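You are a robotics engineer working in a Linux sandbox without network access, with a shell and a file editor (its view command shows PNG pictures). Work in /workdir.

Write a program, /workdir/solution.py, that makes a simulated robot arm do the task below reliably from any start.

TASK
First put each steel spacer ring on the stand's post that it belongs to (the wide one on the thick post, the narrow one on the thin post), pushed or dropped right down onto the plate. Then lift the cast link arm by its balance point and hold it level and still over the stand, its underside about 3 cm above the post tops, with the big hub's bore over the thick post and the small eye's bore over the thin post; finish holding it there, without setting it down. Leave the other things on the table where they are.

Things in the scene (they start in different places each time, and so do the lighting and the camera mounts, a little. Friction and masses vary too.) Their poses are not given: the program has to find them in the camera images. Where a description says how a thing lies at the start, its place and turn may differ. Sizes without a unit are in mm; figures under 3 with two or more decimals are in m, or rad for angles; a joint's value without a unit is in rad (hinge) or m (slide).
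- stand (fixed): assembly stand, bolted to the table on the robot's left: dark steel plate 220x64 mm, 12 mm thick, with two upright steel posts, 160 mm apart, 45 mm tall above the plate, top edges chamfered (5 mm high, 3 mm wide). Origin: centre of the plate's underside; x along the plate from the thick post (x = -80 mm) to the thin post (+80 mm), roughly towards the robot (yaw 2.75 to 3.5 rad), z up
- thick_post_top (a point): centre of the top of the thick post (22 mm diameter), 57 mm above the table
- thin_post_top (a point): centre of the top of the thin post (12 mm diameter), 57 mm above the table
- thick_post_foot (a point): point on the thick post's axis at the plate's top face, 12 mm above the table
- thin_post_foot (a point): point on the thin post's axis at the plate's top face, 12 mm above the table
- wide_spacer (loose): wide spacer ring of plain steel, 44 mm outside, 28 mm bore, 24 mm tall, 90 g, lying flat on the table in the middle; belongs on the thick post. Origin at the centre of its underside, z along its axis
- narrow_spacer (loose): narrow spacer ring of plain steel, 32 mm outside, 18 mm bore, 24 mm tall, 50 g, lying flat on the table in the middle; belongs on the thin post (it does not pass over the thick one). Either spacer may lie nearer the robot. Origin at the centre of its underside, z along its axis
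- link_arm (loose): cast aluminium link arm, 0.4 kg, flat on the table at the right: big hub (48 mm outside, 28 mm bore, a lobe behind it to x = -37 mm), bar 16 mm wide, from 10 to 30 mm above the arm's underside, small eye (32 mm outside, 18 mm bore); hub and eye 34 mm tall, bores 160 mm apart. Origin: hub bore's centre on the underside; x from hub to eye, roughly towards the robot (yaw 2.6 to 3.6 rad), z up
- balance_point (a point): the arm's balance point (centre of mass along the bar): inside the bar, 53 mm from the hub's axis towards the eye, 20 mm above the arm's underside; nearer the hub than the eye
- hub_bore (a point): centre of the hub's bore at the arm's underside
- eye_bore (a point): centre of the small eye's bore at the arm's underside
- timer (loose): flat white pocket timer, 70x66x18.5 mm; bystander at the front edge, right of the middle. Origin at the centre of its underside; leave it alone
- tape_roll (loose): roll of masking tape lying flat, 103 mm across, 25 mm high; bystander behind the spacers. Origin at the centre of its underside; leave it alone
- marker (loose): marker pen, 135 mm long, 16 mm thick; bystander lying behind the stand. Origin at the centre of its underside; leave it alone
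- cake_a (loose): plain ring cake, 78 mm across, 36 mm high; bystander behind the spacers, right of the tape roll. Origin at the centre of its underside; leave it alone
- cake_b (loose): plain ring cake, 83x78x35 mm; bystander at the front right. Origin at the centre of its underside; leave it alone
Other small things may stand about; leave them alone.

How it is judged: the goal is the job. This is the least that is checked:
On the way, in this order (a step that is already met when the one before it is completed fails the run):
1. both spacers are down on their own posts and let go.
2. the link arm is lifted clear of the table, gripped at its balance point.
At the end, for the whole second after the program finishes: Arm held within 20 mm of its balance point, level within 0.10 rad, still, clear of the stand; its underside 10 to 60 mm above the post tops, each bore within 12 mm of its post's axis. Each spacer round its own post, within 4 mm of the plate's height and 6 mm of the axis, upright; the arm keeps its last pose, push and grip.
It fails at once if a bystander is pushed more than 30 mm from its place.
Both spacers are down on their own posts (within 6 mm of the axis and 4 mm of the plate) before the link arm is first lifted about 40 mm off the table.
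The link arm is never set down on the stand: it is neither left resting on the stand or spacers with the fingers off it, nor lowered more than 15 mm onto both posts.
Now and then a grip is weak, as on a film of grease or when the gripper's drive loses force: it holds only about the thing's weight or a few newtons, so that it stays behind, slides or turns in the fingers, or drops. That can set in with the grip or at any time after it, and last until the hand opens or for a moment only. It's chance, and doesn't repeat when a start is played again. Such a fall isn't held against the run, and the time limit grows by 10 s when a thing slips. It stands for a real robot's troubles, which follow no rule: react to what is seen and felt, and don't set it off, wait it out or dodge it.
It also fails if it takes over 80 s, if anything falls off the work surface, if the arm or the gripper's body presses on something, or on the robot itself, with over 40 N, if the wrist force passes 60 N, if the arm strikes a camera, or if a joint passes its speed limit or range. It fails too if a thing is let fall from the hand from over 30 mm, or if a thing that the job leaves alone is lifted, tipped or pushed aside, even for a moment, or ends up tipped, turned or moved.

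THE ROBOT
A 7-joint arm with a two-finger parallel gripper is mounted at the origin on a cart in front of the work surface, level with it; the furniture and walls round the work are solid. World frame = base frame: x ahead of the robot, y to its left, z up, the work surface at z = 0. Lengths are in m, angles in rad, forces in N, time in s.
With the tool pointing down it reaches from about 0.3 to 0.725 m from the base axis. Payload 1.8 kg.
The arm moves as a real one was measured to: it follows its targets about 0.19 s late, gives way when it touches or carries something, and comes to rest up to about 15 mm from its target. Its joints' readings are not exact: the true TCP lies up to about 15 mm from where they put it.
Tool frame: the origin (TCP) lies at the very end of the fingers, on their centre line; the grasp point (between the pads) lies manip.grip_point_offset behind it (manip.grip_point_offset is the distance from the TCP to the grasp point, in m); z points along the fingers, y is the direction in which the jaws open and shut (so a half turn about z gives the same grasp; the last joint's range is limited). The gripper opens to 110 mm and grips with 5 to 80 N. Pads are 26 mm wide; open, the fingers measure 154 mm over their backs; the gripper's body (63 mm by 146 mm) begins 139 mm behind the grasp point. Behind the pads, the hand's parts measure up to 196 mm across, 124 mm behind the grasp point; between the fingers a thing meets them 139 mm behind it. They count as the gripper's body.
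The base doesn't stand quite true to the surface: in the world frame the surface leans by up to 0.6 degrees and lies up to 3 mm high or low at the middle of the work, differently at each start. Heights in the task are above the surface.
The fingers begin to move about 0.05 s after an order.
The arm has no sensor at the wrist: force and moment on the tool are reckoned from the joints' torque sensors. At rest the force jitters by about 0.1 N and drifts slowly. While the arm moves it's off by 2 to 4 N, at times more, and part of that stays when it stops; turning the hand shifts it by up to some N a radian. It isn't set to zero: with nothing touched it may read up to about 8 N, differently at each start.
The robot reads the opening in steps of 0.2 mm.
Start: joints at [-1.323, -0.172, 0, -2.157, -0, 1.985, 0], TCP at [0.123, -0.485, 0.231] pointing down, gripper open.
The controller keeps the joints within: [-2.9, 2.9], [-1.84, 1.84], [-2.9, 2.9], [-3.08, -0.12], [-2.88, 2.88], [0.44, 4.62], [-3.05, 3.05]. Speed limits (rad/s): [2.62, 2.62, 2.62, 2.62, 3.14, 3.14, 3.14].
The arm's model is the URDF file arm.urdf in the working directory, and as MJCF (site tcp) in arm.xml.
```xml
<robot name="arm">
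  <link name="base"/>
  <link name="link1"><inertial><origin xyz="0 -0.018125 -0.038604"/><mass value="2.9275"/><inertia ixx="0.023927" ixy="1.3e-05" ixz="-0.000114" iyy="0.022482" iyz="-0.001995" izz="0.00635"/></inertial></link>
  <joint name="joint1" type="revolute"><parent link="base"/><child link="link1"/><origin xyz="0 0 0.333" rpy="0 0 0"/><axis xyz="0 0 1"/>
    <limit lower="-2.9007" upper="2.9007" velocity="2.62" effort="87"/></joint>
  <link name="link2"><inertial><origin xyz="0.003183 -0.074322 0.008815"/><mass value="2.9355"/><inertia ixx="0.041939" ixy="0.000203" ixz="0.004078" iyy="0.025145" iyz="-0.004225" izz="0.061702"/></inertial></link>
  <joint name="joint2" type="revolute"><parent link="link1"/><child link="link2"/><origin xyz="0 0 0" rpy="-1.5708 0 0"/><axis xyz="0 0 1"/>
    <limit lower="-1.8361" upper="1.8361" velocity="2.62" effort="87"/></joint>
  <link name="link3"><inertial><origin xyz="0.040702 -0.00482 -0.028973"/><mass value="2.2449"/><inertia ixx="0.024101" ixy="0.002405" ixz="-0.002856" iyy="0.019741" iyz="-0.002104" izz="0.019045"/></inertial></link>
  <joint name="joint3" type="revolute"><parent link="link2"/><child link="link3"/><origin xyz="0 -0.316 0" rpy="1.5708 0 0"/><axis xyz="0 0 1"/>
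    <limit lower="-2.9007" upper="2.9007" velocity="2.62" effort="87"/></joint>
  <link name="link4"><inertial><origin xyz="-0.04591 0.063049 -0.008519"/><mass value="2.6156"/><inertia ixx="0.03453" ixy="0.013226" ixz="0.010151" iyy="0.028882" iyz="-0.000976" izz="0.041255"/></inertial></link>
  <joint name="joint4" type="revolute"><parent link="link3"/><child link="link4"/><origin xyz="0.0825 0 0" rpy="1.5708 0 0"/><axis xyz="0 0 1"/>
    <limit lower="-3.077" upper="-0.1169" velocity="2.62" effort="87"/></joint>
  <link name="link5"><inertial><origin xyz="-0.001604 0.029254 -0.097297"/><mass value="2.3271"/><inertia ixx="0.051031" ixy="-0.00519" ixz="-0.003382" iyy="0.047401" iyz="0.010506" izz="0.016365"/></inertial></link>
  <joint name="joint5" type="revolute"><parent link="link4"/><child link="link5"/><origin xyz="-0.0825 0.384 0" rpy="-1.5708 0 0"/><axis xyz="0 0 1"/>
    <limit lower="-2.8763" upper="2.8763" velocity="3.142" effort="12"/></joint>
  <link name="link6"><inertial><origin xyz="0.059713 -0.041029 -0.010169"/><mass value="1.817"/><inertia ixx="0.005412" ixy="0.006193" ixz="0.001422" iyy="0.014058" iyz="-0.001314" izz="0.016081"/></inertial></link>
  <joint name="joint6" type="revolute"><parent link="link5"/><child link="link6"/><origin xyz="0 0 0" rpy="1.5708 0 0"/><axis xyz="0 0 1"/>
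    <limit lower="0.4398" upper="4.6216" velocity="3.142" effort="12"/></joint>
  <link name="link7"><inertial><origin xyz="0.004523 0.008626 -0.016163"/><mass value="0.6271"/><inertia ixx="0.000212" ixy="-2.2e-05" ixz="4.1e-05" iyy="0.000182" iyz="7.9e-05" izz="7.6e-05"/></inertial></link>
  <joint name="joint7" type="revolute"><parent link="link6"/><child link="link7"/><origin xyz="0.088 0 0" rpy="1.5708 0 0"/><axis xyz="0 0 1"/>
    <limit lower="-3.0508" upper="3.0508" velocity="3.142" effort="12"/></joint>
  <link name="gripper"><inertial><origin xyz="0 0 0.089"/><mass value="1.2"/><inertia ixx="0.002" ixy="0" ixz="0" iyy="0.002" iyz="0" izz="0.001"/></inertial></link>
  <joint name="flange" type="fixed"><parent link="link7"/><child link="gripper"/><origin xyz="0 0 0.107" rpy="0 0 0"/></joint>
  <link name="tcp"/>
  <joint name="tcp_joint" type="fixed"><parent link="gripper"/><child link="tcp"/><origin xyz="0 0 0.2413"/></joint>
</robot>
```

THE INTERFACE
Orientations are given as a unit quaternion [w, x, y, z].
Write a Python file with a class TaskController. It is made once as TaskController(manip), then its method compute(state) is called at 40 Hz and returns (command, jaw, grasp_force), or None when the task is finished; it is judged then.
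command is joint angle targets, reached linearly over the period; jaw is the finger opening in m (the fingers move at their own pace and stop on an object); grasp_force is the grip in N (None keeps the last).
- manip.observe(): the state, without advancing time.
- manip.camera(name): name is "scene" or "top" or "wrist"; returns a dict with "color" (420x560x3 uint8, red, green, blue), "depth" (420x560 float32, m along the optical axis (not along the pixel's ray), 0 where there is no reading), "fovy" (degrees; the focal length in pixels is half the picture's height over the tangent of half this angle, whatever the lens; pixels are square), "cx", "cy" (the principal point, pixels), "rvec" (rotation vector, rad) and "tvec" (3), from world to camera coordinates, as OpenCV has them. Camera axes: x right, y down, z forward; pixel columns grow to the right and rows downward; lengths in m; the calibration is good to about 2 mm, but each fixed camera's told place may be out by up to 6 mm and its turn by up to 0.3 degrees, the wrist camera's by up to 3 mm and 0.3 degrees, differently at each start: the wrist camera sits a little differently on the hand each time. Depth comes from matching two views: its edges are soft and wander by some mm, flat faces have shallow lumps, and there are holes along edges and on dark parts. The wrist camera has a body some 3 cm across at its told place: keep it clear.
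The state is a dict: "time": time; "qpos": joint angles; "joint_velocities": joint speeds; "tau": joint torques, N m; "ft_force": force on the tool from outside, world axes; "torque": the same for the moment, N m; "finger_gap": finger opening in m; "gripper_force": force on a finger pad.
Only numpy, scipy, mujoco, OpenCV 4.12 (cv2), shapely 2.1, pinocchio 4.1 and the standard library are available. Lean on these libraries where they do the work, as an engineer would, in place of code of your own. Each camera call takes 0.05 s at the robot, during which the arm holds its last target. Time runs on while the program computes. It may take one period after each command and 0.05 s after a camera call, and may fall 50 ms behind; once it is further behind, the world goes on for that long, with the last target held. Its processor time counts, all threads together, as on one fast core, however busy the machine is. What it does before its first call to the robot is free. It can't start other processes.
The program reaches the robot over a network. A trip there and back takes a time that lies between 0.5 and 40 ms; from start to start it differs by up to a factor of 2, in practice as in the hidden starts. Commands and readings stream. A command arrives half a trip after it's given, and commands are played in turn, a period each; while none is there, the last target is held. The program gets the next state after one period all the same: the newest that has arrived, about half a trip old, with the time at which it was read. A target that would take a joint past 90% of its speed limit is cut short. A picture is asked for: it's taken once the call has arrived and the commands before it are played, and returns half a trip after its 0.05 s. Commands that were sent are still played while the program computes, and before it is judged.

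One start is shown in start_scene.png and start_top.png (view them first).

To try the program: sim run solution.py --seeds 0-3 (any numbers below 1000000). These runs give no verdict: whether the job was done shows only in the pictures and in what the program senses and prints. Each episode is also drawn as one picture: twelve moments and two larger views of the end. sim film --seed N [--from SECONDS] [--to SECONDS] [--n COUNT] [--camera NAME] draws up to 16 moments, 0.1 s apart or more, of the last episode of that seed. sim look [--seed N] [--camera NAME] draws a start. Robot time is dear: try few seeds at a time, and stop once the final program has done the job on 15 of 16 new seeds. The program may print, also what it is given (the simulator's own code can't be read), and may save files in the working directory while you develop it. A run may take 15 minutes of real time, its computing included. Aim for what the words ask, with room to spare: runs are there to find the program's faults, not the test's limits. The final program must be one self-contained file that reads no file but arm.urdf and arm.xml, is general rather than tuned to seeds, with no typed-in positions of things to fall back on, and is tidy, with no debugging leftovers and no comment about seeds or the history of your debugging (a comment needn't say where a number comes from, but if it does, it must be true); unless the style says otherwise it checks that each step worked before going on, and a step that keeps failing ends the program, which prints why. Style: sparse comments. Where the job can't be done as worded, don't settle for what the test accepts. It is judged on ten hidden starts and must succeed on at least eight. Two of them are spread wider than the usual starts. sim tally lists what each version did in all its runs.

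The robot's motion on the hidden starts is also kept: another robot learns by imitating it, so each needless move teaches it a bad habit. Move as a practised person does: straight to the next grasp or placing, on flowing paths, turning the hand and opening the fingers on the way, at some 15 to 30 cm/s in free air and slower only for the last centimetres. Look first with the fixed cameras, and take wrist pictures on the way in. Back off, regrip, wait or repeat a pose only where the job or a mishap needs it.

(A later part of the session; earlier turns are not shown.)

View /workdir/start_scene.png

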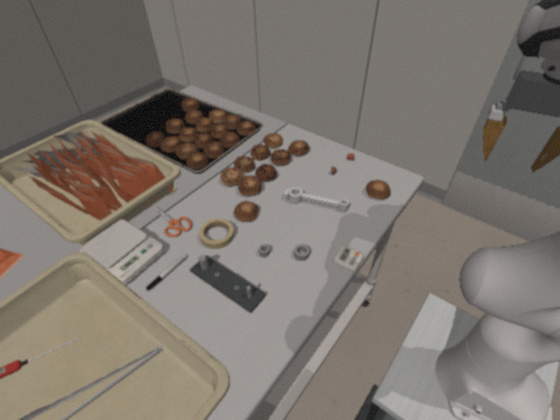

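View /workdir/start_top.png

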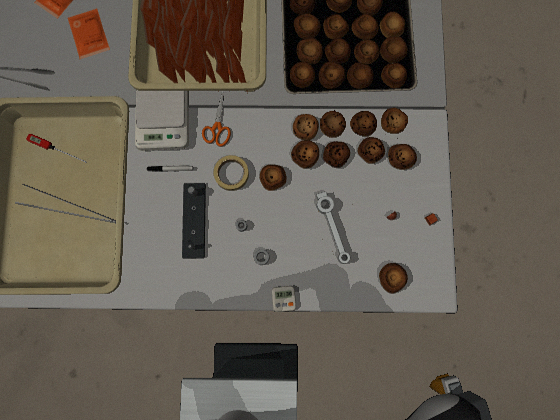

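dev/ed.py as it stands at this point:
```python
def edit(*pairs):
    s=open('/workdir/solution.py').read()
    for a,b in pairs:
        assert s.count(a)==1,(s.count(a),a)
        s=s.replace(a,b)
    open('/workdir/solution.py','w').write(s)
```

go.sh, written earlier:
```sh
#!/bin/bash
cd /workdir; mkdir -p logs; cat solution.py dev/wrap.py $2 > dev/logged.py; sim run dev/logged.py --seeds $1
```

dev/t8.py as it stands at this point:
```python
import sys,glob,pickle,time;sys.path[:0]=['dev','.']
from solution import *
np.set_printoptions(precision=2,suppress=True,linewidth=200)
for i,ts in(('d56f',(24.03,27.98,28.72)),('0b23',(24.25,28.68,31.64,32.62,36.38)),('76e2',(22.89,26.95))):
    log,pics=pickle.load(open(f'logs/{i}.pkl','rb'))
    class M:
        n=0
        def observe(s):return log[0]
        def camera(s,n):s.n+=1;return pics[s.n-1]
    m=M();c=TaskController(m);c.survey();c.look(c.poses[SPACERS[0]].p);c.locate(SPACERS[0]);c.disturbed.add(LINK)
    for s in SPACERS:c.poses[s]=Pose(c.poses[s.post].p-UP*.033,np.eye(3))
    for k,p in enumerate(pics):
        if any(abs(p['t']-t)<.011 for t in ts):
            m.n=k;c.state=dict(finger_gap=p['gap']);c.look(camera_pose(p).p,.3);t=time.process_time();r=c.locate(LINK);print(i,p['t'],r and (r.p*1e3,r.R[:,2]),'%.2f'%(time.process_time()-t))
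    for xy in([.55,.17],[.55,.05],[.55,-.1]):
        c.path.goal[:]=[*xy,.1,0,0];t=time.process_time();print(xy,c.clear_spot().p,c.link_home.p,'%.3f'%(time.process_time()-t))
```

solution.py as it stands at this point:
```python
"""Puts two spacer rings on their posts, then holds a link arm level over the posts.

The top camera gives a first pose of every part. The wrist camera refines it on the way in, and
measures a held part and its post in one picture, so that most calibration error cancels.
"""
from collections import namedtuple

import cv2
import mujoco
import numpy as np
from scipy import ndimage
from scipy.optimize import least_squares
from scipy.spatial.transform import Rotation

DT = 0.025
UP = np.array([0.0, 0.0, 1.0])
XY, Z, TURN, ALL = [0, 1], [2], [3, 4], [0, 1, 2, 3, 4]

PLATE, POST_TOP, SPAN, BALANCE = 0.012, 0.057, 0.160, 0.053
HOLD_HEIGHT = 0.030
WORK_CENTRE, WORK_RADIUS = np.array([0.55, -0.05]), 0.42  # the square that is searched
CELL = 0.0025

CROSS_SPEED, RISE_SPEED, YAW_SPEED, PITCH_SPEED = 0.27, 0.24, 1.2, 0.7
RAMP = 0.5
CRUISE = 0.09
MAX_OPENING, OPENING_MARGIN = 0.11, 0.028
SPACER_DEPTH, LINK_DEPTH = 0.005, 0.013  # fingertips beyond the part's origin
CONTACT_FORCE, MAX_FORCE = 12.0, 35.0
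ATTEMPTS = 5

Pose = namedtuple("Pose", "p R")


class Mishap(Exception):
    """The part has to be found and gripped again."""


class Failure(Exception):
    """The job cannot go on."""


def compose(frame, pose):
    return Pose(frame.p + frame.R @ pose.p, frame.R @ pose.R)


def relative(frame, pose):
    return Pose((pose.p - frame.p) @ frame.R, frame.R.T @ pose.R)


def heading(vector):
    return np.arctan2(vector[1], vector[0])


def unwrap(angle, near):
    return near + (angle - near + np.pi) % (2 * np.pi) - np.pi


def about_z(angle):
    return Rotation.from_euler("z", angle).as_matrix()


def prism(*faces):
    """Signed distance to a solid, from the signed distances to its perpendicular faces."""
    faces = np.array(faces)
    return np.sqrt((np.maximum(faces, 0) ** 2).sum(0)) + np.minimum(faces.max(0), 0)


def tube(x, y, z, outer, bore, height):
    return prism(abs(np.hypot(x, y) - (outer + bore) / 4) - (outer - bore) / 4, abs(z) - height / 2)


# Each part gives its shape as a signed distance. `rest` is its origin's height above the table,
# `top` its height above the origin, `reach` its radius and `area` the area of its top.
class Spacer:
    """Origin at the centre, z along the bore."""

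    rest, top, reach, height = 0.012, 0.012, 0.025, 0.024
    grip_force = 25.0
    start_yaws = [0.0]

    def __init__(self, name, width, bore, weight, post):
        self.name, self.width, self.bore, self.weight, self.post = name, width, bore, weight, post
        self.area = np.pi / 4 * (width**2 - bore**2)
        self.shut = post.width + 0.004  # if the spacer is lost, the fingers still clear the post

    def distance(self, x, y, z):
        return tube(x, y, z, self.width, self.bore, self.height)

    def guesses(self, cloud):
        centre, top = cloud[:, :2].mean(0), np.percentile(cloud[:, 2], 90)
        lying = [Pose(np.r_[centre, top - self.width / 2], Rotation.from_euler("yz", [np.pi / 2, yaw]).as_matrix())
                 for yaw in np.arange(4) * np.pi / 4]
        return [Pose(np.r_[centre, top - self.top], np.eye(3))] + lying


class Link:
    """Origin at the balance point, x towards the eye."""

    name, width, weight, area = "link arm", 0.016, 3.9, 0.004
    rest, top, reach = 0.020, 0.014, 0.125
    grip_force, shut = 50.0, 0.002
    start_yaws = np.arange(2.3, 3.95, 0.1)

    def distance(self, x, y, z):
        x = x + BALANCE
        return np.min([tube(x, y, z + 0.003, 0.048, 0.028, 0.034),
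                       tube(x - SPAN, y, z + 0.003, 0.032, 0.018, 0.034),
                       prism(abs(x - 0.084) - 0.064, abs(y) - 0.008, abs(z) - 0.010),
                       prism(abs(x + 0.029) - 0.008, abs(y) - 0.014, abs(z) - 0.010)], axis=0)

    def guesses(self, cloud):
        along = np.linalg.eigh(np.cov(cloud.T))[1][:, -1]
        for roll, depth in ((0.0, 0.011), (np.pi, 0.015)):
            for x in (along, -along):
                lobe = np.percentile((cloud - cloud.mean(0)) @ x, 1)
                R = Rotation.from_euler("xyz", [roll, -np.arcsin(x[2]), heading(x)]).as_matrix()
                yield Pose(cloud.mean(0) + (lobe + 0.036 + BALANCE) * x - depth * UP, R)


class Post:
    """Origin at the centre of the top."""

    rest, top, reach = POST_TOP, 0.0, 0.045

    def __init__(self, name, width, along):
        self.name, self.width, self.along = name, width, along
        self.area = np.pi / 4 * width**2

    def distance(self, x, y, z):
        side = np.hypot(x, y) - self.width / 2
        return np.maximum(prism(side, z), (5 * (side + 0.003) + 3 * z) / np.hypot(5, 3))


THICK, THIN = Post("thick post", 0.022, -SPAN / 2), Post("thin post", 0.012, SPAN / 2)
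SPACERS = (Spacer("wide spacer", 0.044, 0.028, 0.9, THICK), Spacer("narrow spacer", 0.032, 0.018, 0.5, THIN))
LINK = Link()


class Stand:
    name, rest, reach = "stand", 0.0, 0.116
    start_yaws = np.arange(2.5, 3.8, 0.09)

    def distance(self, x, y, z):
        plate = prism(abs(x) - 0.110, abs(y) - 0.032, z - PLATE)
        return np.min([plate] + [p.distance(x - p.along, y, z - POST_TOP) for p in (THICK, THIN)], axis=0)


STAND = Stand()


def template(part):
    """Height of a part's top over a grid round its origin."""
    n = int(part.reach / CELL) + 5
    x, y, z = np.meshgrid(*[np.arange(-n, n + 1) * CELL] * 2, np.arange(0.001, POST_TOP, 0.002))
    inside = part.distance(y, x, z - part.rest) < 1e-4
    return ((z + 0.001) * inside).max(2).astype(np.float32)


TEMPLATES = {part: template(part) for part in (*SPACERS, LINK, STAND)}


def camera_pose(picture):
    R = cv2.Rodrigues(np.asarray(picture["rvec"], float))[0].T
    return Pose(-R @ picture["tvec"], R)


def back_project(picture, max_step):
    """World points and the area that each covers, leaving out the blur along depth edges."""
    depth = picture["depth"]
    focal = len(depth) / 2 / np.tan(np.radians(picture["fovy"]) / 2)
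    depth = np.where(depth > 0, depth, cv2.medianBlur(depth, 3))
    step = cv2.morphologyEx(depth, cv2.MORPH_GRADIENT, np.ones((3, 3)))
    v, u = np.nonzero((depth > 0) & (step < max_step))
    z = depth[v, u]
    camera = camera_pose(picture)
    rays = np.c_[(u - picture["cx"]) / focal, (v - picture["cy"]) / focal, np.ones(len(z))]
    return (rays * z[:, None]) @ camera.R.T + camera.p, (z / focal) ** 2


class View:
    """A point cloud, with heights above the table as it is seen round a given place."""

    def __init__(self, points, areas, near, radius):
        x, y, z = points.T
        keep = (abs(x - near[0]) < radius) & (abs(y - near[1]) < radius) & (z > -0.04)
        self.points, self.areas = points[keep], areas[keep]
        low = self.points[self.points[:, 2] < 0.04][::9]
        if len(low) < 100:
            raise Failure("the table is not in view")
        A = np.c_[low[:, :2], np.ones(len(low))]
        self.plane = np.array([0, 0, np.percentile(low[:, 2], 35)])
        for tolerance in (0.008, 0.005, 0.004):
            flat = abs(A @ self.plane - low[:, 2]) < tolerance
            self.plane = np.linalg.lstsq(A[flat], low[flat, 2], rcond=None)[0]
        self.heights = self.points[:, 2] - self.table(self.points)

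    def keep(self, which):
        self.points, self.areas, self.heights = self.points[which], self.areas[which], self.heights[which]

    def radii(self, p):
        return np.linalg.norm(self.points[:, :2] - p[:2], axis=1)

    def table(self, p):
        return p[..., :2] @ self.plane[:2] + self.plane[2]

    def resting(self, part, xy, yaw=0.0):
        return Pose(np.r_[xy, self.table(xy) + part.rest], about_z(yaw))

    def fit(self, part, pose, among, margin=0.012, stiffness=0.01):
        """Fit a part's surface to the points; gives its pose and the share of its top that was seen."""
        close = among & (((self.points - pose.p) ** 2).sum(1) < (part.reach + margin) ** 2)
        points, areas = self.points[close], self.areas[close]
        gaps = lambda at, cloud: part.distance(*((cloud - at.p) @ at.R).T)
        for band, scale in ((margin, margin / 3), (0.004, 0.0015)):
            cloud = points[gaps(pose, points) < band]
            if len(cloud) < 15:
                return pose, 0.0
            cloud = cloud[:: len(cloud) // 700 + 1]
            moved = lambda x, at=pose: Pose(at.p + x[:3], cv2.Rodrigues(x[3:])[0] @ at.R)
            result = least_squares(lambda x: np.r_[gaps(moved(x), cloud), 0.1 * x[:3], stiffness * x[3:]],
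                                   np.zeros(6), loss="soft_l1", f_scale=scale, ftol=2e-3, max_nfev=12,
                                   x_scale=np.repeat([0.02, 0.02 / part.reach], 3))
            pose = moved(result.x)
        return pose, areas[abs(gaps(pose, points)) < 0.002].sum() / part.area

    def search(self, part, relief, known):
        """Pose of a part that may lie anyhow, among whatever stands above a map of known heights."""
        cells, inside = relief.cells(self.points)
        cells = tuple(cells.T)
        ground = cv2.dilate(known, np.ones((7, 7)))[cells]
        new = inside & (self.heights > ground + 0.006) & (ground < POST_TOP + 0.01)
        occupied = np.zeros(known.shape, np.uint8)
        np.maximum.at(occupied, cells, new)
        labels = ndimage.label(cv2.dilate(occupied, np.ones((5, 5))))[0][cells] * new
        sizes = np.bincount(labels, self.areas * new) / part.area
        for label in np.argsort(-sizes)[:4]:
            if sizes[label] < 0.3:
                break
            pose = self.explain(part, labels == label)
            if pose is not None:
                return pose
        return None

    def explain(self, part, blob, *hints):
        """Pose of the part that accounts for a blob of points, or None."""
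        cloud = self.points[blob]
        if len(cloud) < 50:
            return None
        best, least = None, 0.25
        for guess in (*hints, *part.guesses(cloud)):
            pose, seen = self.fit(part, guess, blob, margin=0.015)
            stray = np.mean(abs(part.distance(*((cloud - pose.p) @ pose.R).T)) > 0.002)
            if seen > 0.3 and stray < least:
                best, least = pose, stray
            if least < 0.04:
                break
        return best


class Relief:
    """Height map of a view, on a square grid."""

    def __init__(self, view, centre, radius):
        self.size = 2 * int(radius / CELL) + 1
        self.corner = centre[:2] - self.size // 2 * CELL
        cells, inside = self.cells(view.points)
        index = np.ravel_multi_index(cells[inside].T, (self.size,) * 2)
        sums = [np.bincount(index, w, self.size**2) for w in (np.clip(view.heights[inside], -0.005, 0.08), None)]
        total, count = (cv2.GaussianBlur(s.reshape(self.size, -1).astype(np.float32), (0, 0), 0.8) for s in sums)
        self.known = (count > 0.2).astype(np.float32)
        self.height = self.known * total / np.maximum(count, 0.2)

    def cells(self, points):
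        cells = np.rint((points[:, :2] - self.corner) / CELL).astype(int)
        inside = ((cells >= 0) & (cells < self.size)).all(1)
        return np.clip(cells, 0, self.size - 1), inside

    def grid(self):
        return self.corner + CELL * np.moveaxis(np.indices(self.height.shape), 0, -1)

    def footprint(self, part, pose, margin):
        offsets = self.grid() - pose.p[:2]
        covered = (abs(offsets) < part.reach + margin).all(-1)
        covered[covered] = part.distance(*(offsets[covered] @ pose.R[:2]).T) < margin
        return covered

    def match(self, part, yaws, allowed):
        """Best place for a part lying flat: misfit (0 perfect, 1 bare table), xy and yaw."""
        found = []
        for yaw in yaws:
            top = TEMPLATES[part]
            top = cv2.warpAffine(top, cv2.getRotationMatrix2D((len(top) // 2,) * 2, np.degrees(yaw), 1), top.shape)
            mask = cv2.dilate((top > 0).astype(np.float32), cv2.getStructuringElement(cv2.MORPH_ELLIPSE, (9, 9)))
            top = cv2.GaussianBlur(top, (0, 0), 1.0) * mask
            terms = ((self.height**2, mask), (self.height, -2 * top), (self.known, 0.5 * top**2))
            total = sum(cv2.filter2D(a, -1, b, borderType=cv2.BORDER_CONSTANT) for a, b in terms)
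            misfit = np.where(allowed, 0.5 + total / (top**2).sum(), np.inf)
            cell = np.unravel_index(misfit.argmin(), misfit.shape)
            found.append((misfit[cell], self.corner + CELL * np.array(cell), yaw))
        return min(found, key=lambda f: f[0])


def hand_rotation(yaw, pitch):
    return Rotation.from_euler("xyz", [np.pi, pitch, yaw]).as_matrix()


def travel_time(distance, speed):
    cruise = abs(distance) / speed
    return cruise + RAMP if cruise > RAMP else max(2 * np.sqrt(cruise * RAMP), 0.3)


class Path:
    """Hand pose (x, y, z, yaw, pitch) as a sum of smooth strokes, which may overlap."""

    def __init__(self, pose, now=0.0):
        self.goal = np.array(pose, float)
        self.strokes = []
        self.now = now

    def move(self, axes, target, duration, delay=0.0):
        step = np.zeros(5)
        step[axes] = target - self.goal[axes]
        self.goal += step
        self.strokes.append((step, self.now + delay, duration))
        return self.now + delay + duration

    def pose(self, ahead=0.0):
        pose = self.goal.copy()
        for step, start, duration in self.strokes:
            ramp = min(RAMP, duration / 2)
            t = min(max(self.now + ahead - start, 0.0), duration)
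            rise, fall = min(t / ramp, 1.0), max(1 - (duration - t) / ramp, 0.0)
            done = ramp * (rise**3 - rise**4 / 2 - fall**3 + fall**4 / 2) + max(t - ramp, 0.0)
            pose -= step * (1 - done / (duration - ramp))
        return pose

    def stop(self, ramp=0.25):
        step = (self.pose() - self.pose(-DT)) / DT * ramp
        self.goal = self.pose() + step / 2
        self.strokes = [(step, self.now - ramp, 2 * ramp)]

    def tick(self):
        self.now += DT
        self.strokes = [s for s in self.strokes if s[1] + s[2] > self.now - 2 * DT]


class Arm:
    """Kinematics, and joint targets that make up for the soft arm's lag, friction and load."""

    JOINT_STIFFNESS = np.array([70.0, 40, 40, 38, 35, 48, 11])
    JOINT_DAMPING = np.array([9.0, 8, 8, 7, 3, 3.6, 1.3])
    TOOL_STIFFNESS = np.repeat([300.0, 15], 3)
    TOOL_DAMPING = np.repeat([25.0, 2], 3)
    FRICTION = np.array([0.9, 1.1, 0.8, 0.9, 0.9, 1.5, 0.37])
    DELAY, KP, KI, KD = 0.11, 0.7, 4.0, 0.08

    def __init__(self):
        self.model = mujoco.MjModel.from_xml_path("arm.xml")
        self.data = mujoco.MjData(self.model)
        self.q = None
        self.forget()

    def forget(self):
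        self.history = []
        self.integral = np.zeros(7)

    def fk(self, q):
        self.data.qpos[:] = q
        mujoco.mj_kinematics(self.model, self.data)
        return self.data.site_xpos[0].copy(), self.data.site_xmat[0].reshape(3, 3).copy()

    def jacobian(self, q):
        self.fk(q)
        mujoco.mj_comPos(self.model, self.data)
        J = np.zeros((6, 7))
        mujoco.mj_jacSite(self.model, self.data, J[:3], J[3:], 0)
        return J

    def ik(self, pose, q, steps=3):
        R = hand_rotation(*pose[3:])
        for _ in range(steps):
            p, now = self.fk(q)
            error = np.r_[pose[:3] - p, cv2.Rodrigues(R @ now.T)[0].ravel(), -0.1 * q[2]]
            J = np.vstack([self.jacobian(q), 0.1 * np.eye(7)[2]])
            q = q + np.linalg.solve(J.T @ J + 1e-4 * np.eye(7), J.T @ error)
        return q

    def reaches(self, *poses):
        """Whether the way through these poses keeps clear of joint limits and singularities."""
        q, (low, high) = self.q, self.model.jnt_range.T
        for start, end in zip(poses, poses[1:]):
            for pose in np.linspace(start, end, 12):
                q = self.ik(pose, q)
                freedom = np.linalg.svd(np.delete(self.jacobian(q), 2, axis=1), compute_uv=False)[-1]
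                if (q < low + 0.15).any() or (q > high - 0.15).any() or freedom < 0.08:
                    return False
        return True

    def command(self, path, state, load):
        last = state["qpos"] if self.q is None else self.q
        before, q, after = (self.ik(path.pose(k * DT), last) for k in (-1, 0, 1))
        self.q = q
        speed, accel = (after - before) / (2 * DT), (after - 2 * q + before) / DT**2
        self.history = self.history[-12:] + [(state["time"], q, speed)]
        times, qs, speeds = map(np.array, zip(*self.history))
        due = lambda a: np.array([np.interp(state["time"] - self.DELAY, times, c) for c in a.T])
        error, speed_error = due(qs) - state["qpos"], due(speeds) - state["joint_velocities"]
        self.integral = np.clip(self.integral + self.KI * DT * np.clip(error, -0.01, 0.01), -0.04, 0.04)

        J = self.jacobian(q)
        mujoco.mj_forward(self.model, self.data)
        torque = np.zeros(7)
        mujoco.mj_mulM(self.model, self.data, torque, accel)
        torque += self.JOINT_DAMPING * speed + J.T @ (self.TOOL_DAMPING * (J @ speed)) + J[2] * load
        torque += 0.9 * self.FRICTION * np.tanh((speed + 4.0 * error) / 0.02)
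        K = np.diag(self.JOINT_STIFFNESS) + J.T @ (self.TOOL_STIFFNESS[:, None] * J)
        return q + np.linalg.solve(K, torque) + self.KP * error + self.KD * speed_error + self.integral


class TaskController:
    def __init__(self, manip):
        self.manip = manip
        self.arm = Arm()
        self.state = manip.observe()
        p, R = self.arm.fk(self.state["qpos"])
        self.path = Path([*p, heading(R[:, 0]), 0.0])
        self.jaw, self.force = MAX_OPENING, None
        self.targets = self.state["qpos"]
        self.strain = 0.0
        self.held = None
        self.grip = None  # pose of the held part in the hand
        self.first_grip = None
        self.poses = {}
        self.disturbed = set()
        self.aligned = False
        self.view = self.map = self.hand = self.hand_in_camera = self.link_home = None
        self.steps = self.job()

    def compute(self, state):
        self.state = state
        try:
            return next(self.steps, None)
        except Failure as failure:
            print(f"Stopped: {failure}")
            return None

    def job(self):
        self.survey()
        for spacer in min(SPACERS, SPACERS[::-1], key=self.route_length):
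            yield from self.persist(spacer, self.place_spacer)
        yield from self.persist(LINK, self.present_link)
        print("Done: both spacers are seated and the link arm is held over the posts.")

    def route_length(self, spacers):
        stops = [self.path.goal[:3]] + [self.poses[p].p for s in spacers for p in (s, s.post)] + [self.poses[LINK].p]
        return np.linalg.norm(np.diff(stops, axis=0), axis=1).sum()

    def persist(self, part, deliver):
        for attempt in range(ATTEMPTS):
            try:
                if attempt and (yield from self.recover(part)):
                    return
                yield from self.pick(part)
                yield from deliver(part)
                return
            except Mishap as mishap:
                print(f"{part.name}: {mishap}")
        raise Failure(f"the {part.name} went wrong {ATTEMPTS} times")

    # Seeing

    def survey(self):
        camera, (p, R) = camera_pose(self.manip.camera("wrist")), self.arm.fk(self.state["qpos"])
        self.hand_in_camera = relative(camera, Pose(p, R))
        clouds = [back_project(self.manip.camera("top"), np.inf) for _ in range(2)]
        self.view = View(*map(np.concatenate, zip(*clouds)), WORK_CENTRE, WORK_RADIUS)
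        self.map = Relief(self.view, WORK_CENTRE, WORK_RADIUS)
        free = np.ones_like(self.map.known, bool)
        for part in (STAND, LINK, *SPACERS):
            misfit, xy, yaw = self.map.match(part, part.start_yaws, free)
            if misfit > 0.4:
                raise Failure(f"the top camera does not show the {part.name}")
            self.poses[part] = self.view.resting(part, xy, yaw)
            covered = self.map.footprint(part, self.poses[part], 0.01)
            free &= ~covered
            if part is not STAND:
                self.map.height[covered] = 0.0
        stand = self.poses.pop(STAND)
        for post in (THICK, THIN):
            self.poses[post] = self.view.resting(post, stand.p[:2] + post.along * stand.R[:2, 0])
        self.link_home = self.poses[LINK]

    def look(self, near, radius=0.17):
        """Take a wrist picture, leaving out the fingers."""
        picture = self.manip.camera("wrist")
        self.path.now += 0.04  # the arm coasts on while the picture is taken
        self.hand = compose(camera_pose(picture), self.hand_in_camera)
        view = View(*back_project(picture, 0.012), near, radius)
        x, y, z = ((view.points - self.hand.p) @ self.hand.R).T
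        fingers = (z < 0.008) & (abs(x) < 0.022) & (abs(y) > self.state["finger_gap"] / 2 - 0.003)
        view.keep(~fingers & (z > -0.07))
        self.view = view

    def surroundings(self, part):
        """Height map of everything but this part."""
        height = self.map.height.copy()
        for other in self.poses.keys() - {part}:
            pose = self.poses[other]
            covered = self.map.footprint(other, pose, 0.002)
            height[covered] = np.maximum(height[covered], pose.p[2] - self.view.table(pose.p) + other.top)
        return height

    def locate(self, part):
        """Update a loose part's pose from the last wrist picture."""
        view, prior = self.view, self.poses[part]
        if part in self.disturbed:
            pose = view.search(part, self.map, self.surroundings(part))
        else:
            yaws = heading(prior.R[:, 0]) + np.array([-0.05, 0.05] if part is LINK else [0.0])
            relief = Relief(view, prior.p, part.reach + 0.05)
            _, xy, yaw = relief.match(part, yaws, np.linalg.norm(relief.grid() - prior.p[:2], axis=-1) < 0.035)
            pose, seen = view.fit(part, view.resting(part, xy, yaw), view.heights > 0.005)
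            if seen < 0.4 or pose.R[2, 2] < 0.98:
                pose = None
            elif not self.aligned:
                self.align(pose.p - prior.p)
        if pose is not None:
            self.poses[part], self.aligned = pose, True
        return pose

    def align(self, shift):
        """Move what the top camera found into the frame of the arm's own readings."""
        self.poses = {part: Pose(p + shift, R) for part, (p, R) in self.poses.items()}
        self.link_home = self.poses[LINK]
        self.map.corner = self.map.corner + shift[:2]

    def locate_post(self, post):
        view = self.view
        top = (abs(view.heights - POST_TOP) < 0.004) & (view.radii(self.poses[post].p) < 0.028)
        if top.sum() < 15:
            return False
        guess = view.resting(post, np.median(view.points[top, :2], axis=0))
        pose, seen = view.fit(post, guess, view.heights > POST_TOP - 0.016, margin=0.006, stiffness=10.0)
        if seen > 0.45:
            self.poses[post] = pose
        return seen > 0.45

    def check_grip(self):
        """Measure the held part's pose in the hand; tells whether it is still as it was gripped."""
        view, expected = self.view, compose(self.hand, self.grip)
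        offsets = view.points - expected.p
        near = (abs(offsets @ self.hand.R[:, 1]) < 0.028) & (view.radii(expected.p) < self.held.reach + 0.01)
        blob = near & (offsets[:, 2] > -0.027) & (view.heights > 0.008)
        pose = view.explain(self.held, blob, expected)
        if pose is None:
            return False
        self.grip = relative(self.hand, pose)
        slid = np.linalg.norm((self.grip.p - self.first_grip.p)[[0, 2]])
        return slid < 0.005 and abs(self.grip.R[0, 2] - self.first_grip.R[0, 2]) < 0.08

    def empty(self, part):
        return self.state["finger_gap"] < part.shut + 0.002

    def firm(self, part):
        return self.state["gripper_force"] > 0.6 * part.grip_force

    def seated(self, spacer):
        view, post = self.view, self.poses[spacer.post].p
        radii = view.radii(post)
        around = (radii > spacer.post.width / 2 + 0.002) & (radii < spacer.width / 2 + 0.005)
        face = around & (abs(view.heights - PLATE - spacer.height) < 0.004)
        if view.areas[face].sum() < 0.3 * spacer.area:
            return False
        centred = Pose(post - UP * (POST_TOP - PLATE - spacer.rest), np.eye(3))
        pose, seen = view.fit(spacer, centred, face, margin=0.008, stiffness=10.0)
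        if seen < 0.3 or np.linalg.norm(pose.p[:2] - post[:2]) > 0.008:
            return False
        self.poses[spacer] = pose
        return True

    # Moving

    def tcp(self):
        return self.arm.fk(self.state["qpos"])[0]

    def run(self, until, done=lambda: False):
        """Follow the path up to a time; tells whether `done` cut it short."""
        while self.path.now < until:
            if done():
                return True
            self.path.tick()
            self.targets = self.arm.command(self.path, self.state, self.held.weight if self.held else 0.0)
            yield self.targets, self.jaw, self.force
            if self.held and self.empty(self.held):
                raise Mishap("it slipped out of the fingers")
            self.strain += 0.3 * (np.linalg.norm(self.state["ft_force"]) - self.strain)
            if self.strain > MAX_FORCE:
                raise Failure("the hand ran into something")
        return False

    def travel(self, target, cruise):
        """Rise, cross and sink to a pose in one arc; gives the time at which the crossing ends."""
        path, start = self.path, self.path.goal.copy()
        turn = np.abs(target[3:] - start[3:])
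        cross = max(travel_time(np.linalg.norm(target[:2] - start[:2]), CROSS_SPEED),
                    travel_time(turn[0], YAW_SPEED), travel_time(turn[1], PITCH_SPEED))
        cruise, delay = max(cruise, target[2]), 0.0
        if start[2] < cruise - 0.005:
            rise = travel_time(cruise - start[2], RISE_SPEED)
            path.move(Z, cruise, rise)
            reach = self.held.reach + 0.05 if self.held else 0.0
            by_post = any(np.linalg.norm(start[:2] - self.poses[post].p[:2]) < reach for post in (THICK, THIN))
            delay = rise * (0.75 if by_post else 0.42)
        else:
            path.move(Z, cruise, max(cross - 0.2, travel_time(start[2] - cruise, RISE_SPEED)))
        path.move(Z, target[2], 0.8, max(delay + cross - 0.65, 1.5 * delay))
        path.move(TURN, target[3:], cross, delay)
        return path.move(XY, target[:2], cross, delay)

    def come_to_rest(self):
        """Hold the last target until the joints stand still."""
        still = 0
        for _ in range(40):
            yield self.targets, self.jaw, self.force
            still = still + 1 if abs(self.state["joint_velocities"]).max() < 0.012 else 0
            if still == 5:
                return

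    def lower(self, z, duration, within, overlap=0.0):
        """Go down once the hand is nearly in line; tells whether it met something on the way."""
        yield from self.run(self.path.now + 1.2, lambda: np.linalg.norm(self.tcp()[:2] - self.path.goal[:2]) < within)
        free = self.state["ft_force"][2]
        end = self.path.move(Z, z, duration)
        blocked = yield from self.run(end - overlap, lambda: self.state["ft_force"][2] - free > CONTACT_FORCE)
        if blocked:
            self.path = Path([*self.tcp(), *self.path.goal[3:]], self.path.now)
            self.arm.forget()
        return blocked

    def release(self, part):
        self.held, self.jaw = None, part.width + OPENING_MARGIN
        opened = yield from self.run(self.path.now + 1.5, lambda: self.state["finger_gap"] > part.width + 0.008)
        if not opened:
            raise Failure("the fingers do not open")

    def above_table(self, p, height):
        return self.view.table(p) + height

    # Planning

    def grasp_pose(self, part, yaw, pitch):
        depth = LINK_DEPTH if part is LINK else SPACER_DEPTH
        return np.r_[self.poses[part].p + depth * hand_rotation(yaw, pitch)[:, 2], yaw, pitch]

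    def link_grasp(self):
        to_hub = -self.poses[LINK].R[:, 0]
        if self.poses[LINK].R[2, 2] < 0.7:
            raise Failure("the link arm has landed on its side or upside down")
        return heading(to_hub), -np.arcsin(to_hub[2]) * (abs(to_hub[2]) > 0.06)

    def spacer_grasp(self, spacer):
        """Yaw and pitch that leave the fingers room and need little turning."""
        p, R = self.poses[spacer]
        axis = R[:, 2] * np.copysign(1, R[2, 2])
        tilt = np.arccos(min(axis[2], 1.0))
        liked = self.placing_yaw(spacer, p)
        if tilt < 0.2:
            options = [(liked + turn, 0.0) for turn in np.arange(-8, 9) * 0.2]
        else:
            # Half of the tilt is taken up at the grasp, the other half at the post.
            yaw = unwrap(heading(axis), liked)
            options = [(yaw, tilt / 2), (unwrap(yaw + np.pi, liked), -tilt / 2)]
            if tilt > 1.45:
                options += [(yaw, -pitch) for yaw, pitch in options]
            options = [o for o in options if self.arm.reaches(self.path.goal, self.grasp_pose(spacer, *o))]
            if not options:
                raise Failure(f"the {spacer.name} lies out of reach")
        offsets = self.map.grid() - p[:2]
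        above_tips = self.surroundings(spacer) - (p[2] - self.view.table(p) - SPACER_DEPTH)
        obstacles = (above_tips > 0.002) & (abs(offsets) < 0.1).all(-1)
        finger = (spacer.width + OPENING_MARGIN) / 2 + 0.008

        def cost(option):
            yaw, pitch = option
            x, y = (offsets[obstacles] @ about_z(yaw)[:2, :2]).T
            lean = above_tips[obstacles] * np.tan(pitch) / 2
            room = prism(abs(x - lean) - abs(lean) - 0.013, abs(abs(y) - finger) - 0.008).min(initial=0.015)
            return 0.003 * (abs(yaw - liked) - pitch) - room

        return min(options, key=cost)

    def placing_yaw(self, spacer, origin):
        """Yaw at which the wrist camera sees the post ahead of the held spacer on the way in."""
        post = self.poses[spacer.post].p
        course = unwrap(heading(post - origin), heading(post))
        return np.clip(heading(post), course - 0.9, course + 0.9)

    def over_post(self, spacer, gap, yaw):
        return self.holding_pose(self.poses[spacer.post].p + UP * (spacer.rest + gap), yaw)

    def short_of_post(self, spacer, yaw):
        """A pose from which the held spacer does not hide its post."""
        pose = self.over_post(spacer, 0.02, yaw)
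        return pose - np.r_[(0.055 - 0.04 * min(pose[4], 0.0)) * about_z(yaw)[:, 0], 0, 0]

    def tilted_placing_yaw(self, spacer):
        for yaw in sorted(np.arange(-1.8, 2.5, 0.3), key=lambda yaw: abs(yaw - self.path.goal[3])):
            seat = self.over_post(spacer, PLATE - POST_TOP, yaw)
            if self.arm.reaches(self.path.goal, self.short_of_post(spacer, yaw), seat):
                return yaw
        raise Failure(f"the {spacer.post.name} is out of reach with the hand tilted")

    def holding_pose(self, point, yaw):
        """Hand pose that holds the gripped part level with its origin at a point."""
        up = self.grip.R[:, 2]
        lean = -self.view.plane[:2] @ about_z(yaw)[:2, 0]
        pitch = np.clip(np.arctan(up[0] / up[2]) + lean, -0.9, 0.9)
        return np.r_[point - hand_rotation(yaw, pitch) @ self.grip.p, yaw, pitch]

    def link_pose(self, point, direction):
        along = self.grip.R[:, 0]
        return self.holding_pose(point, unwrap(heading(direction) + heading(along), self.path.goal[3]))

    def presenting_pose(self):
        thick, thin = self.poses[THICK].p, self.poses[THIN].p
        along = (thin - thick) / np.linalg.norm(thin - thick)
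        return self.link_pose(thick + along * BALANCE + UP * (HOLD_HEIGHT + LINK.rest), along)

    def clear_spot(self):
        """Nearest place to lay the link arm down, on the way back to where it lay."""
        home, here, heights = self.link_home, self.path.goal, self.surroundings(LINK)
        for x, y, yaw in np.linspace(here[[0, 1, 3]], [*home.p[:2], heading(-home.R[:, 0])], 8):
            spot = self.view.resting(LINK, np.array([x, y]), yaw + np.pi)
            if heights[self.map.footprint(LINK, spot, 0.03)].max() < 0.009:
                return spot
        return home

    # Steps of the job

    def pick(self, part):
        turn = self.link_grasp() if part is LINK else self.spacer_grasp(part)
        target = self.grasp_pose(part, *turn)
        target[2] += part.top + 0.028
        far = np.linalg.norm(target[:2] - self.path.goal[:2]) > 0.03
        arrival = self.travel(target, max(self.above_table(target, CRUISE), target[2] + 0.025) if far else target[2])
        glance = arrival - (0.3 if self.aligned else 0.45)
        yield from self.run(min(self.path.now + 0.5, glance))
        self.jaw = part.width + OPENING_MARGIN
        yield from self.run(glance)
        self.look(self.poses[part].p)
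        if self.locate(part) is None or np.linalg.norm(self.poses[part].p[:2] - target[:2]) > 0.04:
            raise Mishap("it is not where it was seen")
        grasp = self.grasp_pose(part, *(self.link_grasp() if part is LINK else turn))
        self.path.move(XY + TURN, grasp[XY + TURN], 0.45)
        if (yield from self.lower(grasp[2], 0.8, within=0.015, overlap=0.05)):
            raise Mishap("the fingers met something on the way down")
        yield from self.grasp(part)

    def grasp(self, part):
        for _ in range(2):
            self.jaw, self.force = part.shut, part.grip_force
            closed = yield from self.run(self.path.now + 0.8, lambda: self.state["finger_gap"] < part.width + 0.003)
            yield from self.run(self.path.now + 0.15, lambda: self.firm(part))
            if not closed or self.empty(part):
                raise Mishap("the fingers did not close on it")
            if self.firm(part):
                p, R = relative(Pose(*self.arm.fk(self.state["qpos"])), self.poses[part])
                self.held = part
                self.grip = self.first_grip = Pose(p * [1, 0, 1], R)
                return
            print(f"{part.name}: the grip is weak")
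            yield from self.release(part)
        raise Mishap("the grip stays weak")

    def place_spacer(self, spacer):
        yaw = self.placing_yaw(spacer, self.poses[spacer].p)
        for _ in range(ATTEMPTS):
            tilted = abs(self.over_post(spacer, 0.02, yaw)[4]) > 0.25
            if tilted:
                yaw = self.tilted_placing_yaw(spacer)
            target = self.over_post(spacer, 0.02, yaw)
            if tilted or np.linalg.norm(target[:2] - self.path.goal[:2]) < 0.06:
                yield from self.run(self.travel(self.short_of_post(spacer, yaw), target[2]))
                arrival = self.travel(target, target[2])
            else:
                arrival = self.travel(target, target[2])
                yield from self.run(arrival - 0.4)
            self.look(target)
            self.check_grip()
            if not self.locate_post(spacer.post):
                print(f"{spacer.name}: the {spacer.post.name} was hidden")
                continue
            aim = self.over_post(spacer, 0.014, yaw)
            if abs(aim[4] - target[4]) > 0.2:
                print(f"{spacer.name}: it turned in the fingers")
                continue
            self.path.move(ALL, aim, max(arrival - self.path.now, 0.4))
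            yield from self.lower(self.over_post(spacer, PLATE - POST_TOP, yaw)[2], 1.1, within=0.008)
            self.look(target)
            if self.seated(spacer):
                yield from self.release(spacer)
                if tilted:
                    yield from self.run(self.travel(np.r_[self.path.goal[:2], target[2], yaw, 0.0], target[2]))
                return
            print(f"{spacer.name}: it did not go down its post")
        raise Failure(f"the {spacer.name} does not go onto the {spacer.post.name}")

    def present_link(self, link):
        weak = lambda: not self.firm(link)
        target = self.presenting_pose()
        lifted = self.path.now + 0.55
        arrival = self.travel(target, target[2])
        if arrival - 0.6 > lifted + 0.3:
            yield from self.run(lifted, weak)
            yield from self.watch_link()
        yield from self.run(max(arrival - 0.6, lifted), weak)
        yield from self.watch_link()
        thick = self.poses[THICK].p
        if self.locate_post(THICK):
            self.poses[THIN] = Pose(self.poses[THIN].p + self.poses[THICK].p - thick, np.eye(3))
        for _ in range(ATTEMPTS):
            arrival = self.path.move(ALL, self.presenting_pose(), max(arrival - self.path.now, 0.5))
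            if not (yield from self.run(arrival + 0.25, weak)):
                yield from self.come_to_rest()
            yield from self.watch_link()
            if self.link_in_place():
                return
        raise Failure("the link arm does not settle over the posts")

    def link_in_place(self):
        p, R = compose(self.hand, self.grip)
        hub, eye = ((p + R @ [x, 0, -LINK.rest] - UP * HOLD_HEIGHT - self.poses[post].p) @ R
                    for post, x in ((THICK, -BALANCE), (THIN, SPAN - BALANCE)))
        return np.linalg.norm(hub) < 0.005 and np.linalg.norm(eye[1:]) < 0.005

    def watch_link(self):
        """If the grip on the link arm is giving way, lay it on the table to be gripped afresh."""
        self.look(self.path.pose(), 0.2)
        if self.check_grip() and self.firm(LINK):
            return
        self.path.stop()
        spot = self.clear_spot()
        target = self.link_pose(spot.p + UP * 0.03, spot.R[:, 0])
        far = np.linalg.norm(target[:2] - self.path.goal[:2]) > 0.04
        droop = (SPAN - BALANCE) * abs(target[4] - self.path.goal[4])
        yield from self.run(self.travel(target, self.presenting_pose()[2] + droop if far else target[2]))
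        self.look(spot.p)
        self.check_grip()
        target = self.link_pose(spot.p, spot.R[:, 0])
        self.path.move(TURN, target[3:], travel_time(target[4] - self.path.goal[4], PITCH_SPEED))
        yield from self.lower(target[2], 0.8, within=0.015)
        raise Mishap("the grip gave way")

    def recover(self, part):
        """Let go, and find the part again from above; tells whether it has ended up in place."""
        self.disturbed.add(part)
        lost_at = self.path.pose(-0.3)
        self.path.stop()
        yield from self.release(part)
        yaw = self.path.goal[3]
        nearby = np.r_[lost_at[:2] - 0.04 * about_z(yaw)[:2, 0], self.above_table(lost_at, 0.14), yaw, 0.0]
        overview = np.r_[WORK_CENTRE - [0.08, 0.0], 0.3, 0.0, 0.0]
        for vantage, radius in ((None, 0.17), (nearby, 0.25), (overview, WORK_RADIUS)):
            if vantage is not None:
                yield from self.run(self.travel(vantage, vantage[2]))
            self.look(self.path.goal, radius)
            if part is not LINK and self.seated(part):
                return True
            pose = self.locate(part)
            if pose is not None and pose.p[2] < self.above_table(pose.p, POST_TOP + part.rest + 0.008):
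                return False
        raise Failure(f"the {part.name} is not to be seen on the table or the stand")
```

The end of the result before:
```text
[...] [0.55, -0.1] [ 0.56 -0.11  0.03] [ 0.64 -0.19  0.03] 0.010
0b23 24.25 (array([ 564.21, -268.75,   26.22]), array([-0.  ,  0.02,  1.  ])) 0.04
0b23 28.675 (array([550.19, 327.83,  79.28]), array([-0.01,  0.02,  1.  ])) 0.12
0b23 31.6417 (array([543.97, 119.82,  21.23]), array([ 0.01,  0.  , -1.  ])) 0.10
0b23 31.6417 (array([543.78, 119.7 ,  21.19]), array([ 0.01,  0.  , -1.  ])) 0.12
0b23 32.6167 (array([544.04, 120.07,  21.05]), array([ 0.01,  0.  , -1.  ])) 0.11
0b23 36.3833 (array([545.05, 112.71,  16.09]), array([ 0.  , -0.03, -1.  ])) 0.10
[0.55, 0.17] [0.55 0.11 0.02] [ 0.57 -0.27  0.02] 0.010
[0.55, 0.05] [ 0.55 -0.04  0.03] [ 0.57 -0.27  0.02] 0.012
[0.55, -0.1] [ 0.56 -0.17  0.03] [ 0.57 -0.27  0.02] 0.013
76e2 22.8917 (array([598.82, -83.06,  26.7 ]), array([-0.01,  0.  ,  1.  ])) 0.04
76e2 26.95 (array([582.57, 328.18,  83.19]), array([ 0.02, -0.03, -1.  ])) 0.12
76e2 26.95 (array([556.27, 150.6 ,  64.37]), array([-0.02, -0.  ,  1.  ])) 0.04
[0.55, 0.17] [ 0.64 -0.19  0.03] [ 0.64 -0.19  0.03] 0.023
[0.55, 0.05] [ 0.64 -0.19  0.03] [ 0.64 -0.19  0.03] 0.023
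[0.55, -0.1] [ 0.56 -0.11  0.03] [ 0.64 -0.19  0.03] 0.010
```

```bash
cd /workdir; python - <<'E'
import sys;sys.path.insert(0,'dev');from ed import edit
edit(
('''(self.heights > ground + 0.006) & (ground < POST_TOP + 0.01)
''','''(self.heights > 1.4 * ground + 0.005)  # the map flattens narrow things
'''),
('footprint(LINK, spot, 0.03)','footprint(LINK, spot, 0.024)'),
('least < 0.04','least < 0.02'),
)
E
sed 's/^            if seen > 0.3 and stray/            print("    ",round(seen,2),round(stray,3))\n&/' solution.py > dev/solution_dbg.py; sed 's/from solution /from solution_dbg /' dev/t8.py > dev/t9.py; OMP_NUM_THREADS=1 python dev/t9.py | grep -v '^\[' | tr '\n' ' ' | sed 's/\(0\.[0-9][0-9]\)  *\( [0-9]\)/\1 |\2/g; s/d56f\|0b23\|76e2/\n&/g'
```

```text
     0.45 0.007 
d56f 24.0333 (array([ 642.63, -202.69,   26.69]), array([-0.01,  0.  ,  1.  ])) 0.04 | 0.81 0.134      0.34 0.646      0.86 0.106      0.34 0.644 
d56f 27.975 (array([516.58,  25.97,  22.1 ]), array([ 0.02,  0.  , -1.  ])) 0.11 | 0.36 0.159      0.3 0.274      0.29 0.32 | 0.26 0.396 
d56f 28.7167 (array([515.17,  25.19,  20.72]), array([-0.12,  0.01,  0.99])) 0.11 | 0.47 0.011 
0b23 24.25 (array([ 564.34, -269.31,   26.11]), array([-0.01,  0.02,  1.  ])) 0.05 | 0.76 0.115      0.3 0.655      0.78 0.111      0.3 0.655 
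0b23 28.675 (array([542.39, 121.82,  20.86]), array([ 0.01, -0.01, -1.  ])) 0.11 | 1.03 0.334      0.68 0.551      1.5 0.012 
0b23 31.6417 (array([543.93, 119.82,  21.15]), array([ 0.01,  0.01, -1.  ])) 0.10 | 1.18 0.278      0.65 0.592      1.53 0.044      0.88 0.447 
0b23 31.6417 (array([543.72, 119.76,  21.3 ]), array([ 0.01,  0.01, -1.  ])) 0.13 | 1.14 0.288      0.65 0.58 | 1.5 0.042      0.87 0.441 
0b23 32.6167 (array([544.23, 120.18,  21.15]), array([ 0.01,  0.  , -1.  ])) 0.20 | 0.81 0.261      0.49 0.564      0.99 0.102      0.64 0.425 
0b23 36.3833 (array([545.39, 112.69,  16.08]), array([ 0.  , -0.03, -1.  ])) 0.17 | 0.47 0.009 
76e2 22.8917 (array([598.82, -83.06,  26.7 ]), array([-0.01,  0.  ,  1.  ])) 0.06 | 0.66 0.005 
76e2 26.95 (array([556.37, 150.61,  64.37]), array([-0.01,  0.03,  1.  ])) 0.06 | 0.65 0.008 
76e2 26.95 (array([556.32, 151.45,  64.36]), array([-0.02,  0.02,  1.  ])) 0.06
```

```bash
cd /workdir; python - <<'E'
import sys;sys.path.insert(0,'dev');from ed import edit
edit(('abs(self.grip.R[0, 2] - self.first_grip.R[0, 2]) < 0.08','np.linalg.norm(self.grip.R[:, 2] - self.first_grip.R[:, 2]) < 0.09'))
s=open('dev/inj.py').read();open('dev/inj.py','w').write(s[:s.index('_lp=')])
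E
mk(){ sed "s/__PLAN__/$1/" dev/inj.py > dev/inj_now.py; }
mk "[('narrow',-.002,.05,None),('link',1.0,.3,5.),('link',-.002,.3,5.)]"; dev/go.sh 9-10 dev/inj_now.py
```

```text
seed 9: ran (27.69 s, 0.26 s of it while the program computed)
  peaks (forces smoothed over 0.04 s; joint_speed as a share of its limit): {'wrist_N': 6.22, 'joint_speed': 0.26}
  printed:
    id 5ba6
    2.59 loc narrow spacer (array([506.7, -97.3,  17. ]), array([ -3.3, -14.8,   6.1]), array([ -0.6,   2. , 100. ]))
    5.09 grip True [ 3.6  0.7 -5.2] [3.6 0.7 0.1] [   0.7    0.7 -100. ] N 25.0
    5.09 thin post True [ 3.2  3.8 -1. ]
    6.53 seated True [0.3 0.  0.7]
    7.90 loc wide spacer (array([554.1,  25.1,  17. ]), array([-0.1,  2.4,  0.7]), array([ -0.8,   1. , 100. ]))
    9.86 grip True [ 0.   0.9 -4.5] [0.7 0.9 0.6] [   0.4   -2.1 -100. ] N 25.0
    9.86 thick post True [ 2.   5.3 -0. ]
    11.31 seated True [-0.   0.3  0.6]
    13.44 loc link arm (array([ 615.3, -217.9,   26.3]), array([-1.3,  1.9,  1.5]), array([ -0.4,   2. , 100. ]))
    15.07 grip True [  0.4   1.1 -12.2] [0.7 1.1 0.5] [   0.4   -1.7 -100. ] N 50.0
    15.53 INJECT ('link', 1.0, 0.3, 5.0) [ 595.5 -145.7   97.2]
    15.57 grip True [  0.2   0.7 -12.1] [-0.2 -0.4  0.1] [   0.4   -2.  -100. ] N 5.7
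    15.95 grip True [  0.4   0.6 -12. ] [ 0.3 -0.1  0. ] [   0.3   -2.2 -100. ] N 50.0
    link arm: the grip gave way
    16.98 loc link arm (array([575.5, -67.6,  25. ]), array([-39.8, 150.3,  -1.3]), array([ -0.7,   1.7, 100. ]))
    17.30 loc link arm (array([575.8, -67.5,  25. ]), array([ 0.3,  0.1, -0. ]), array([ -0.7,   1.4, 100. ]))
    18.93 grip True [ -0.6   0.7 -12.4] [-0.2  0.7  0.1] [  -0.3   -1.3 -100. ] N 50.0
    19.43 grip True [ -0.7   0.7 -12.4] [-0.1  0.1 -0. ] [  -0.3   -1.5 -100. ] N 50.0
    19.43 thick post True [ 0.5 -0.4 -0.9]
    20.10 INJECT ('link', -0.002, 0.3, 5.0) [519.9 134.1  96.9]
    20.15 grip True [ -0.6   0.6 -12.3] [ 0.1 -0.1  0.1] [  -0.3   -1.2 -100. ] N 5.7
    21.12 grip True [ -0.5   0.8 -12.3] [ 0.1  0.2 -0. ] [  -0.2   -1.5 -100. ] N 50.0
    link arm: the grip gave way
    22.18 loc link arm (array([549.2,  33.2,  24.6]), array([-26.7, 100.7,  -0.5]), array([ -0.9,   0.8, 100. ]))
    22.50 loc link arm (array([549.4,  33.1,  24.7]), array([ 0.2, -0. ,  0.1]), array([ -0.9,   1.3, 100. ]))
    24.12 grip True [ -0.7   0.8 -12.4] [0.1 0.8 0.2] [  -0.6   -2.3 -100. ] N 50.0
    24.51 grip True [ -0.7   0.7 -12.4] [-0.1 -0.   0. ] [  -0.4   -2.1 -100. ] N 50.0
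    24.51 thick post True [0.  0.  0.4]
    25.53 grip True [ -0.7   1.  -12.4] [0.  0.3 0. ] [  -0.5   -1.5 -100. ] N 50.0
    25.53 miss [array([-0.8,  0.3, -0.4]), array([-1.4, -1. , -0.7])] span 159.1
    Done: both spacers are seated and the link arm is held over the posts.
    after finish: drift mm [0.3 0.1 0.1] gap 0.012780000000000001
seed 10: ran (27.62 s, 0.56 s of it while the program computed)
  peaks (forces smoothed over 0.04 s; joint_speed as a share of its limit): {'wrist_N': 4.92, 'joint_speed': 0.37}
  printed:
    id 5e94
    2.87 loc narrow spacer (array([503.5, -92.3,  17.1]), array([ -1.5, -12.3,   0.6]), array([ -0.5,   0.7, 100. ]))
    5.21 grip True [ 1.3 -2.7 -4.4] [ 1.5 -2.7 -0.1] [   0.4   -0.8 -100. ] N 25.0
    5.21 thin post True [ 2.5  1.5 -1. ]
    6.64 seated True [-0.1 -0.2  0.7]
    8.03 loc wide spacer (array([441.8,   0.7,  18. ]), array([ 0.8,  5.4, -0.2]), array([ -0.9,   0.4, 100. ]))
    10.14 grip True [ 1.2 -2.7 -4.3] [ 1.  -2.7  0.4] [  -0.4   -0.9 -100. ] N 25.0
    10.14 thick post True [2.9 2.3 0.7]
    11.56 seated True [-0.2  0.1  0.7]
    13.59 loc link arm (array([ 599.7, -304.5,   25.7]), array([-1.4,  2.8,  3.1]), array([  0.1,   1.4, 100. ]))
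    15.21 grip True [  0.9  -2.2 -11.2] [ 1.1 -2.2  0.5] [   0.4   -0.5 -100. ] N 49.9
    15.67 INJECT ('link', 1.0, 0.3, 5.0) [ 593.6 -224.3  101.1]
    15.69 grip True [  1.   -2.2 -11.1] [0.1 0.  0.1] [   0.6   -0.5 -100. ] N 4.5
    16.06 grip True [  1.1  -2.2 -11.1] [ 0. -0. -0.] [   0.6   -0.6 -100. ] N 50.0
    link arm: the grip gave way
    17.04 loc link arm (array([ 588.4, -150.8,   25.2]), array([-11.3, 153.7,  -0.5]), array([ -0.2,   1.2, 100. ]))
    17.36 loc link arm (array([ 588.7, -150.7,   25.5]), array([0.3, 0. , 0.3]), array([ -0.2,   0.9, 100. ]))
    18.94 grip True [  0.2  -2.3 -12.4] [ 0.1 -2.3  0.1] [  -0.4   -0.7 -100. ] N 50.0
    19.46 grip True [  0.3  -2.2 -12.3] [0.1 0.  0.1] [  -0.4   -0.8 -100. ] N 50.0
    19.46 thick post True [ 0.7 -0.2 -1.1]
    20.18 INJECT ('link', -0.002, 0.3, 5.0) [571.4  61.2  99.4]
    20.20 grip True [ -0.   -2.7 -12.3] [-0.3 -0.5  0. ] [  -0.1   -0.8 -100. ] N 4.5
    21.17 grip True [  0.1  -2.4 -12.2] [0.2 0.3 0.1] [  -0.     0.1 -100. ] N 50.0
    link arm: the grip gave way
    22.18 loc link arm (array([580.2, -43.7,  25.6]), array([ -8.5, 107.1,   0.1]), array([ -0.6,   0.4, 100. ]))
    22.50 loc link arm (array([580.4, -43.9,  25.6]), array([ 0.2, -0.3,  0.1]), array([ -0.7,   0.3, 100. ]))
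    24.09 grip True [ -0.1  -2.1 -12.5] [-0.1 -2.1 -0. ] [  -0.7    0.2 -100. ] N 50.0
    24.48 grip True [ -0.1  -2.2 -12.4] [ 0.1 -0.1  0. ] [  -0.7   -0.5 -100. ] N 50.0
    24.48 thick post True [0.1 1.  0.2]
    25.50 grip True [  0.1  -2.4 -12.5] [ 0.1 -0.2 -0. ] [  -0.7   -0.5 -100. ] N 50.0
    25.50 miss [array([-0.9,  0.2, -0.6]), array([-1.1, -0.9, -0.6])] span 160.1
    Done: both spacers are seated and the link arm is held over the posts.
    after finish: drift mm [0. 0. 0.] gap 0.013680000000000001
seed 9 drawn, picture: /workdir/pics/film_19_9.png
seed 10 drawn, picture: /workdir/pics/film_19_10.png
2 run
```

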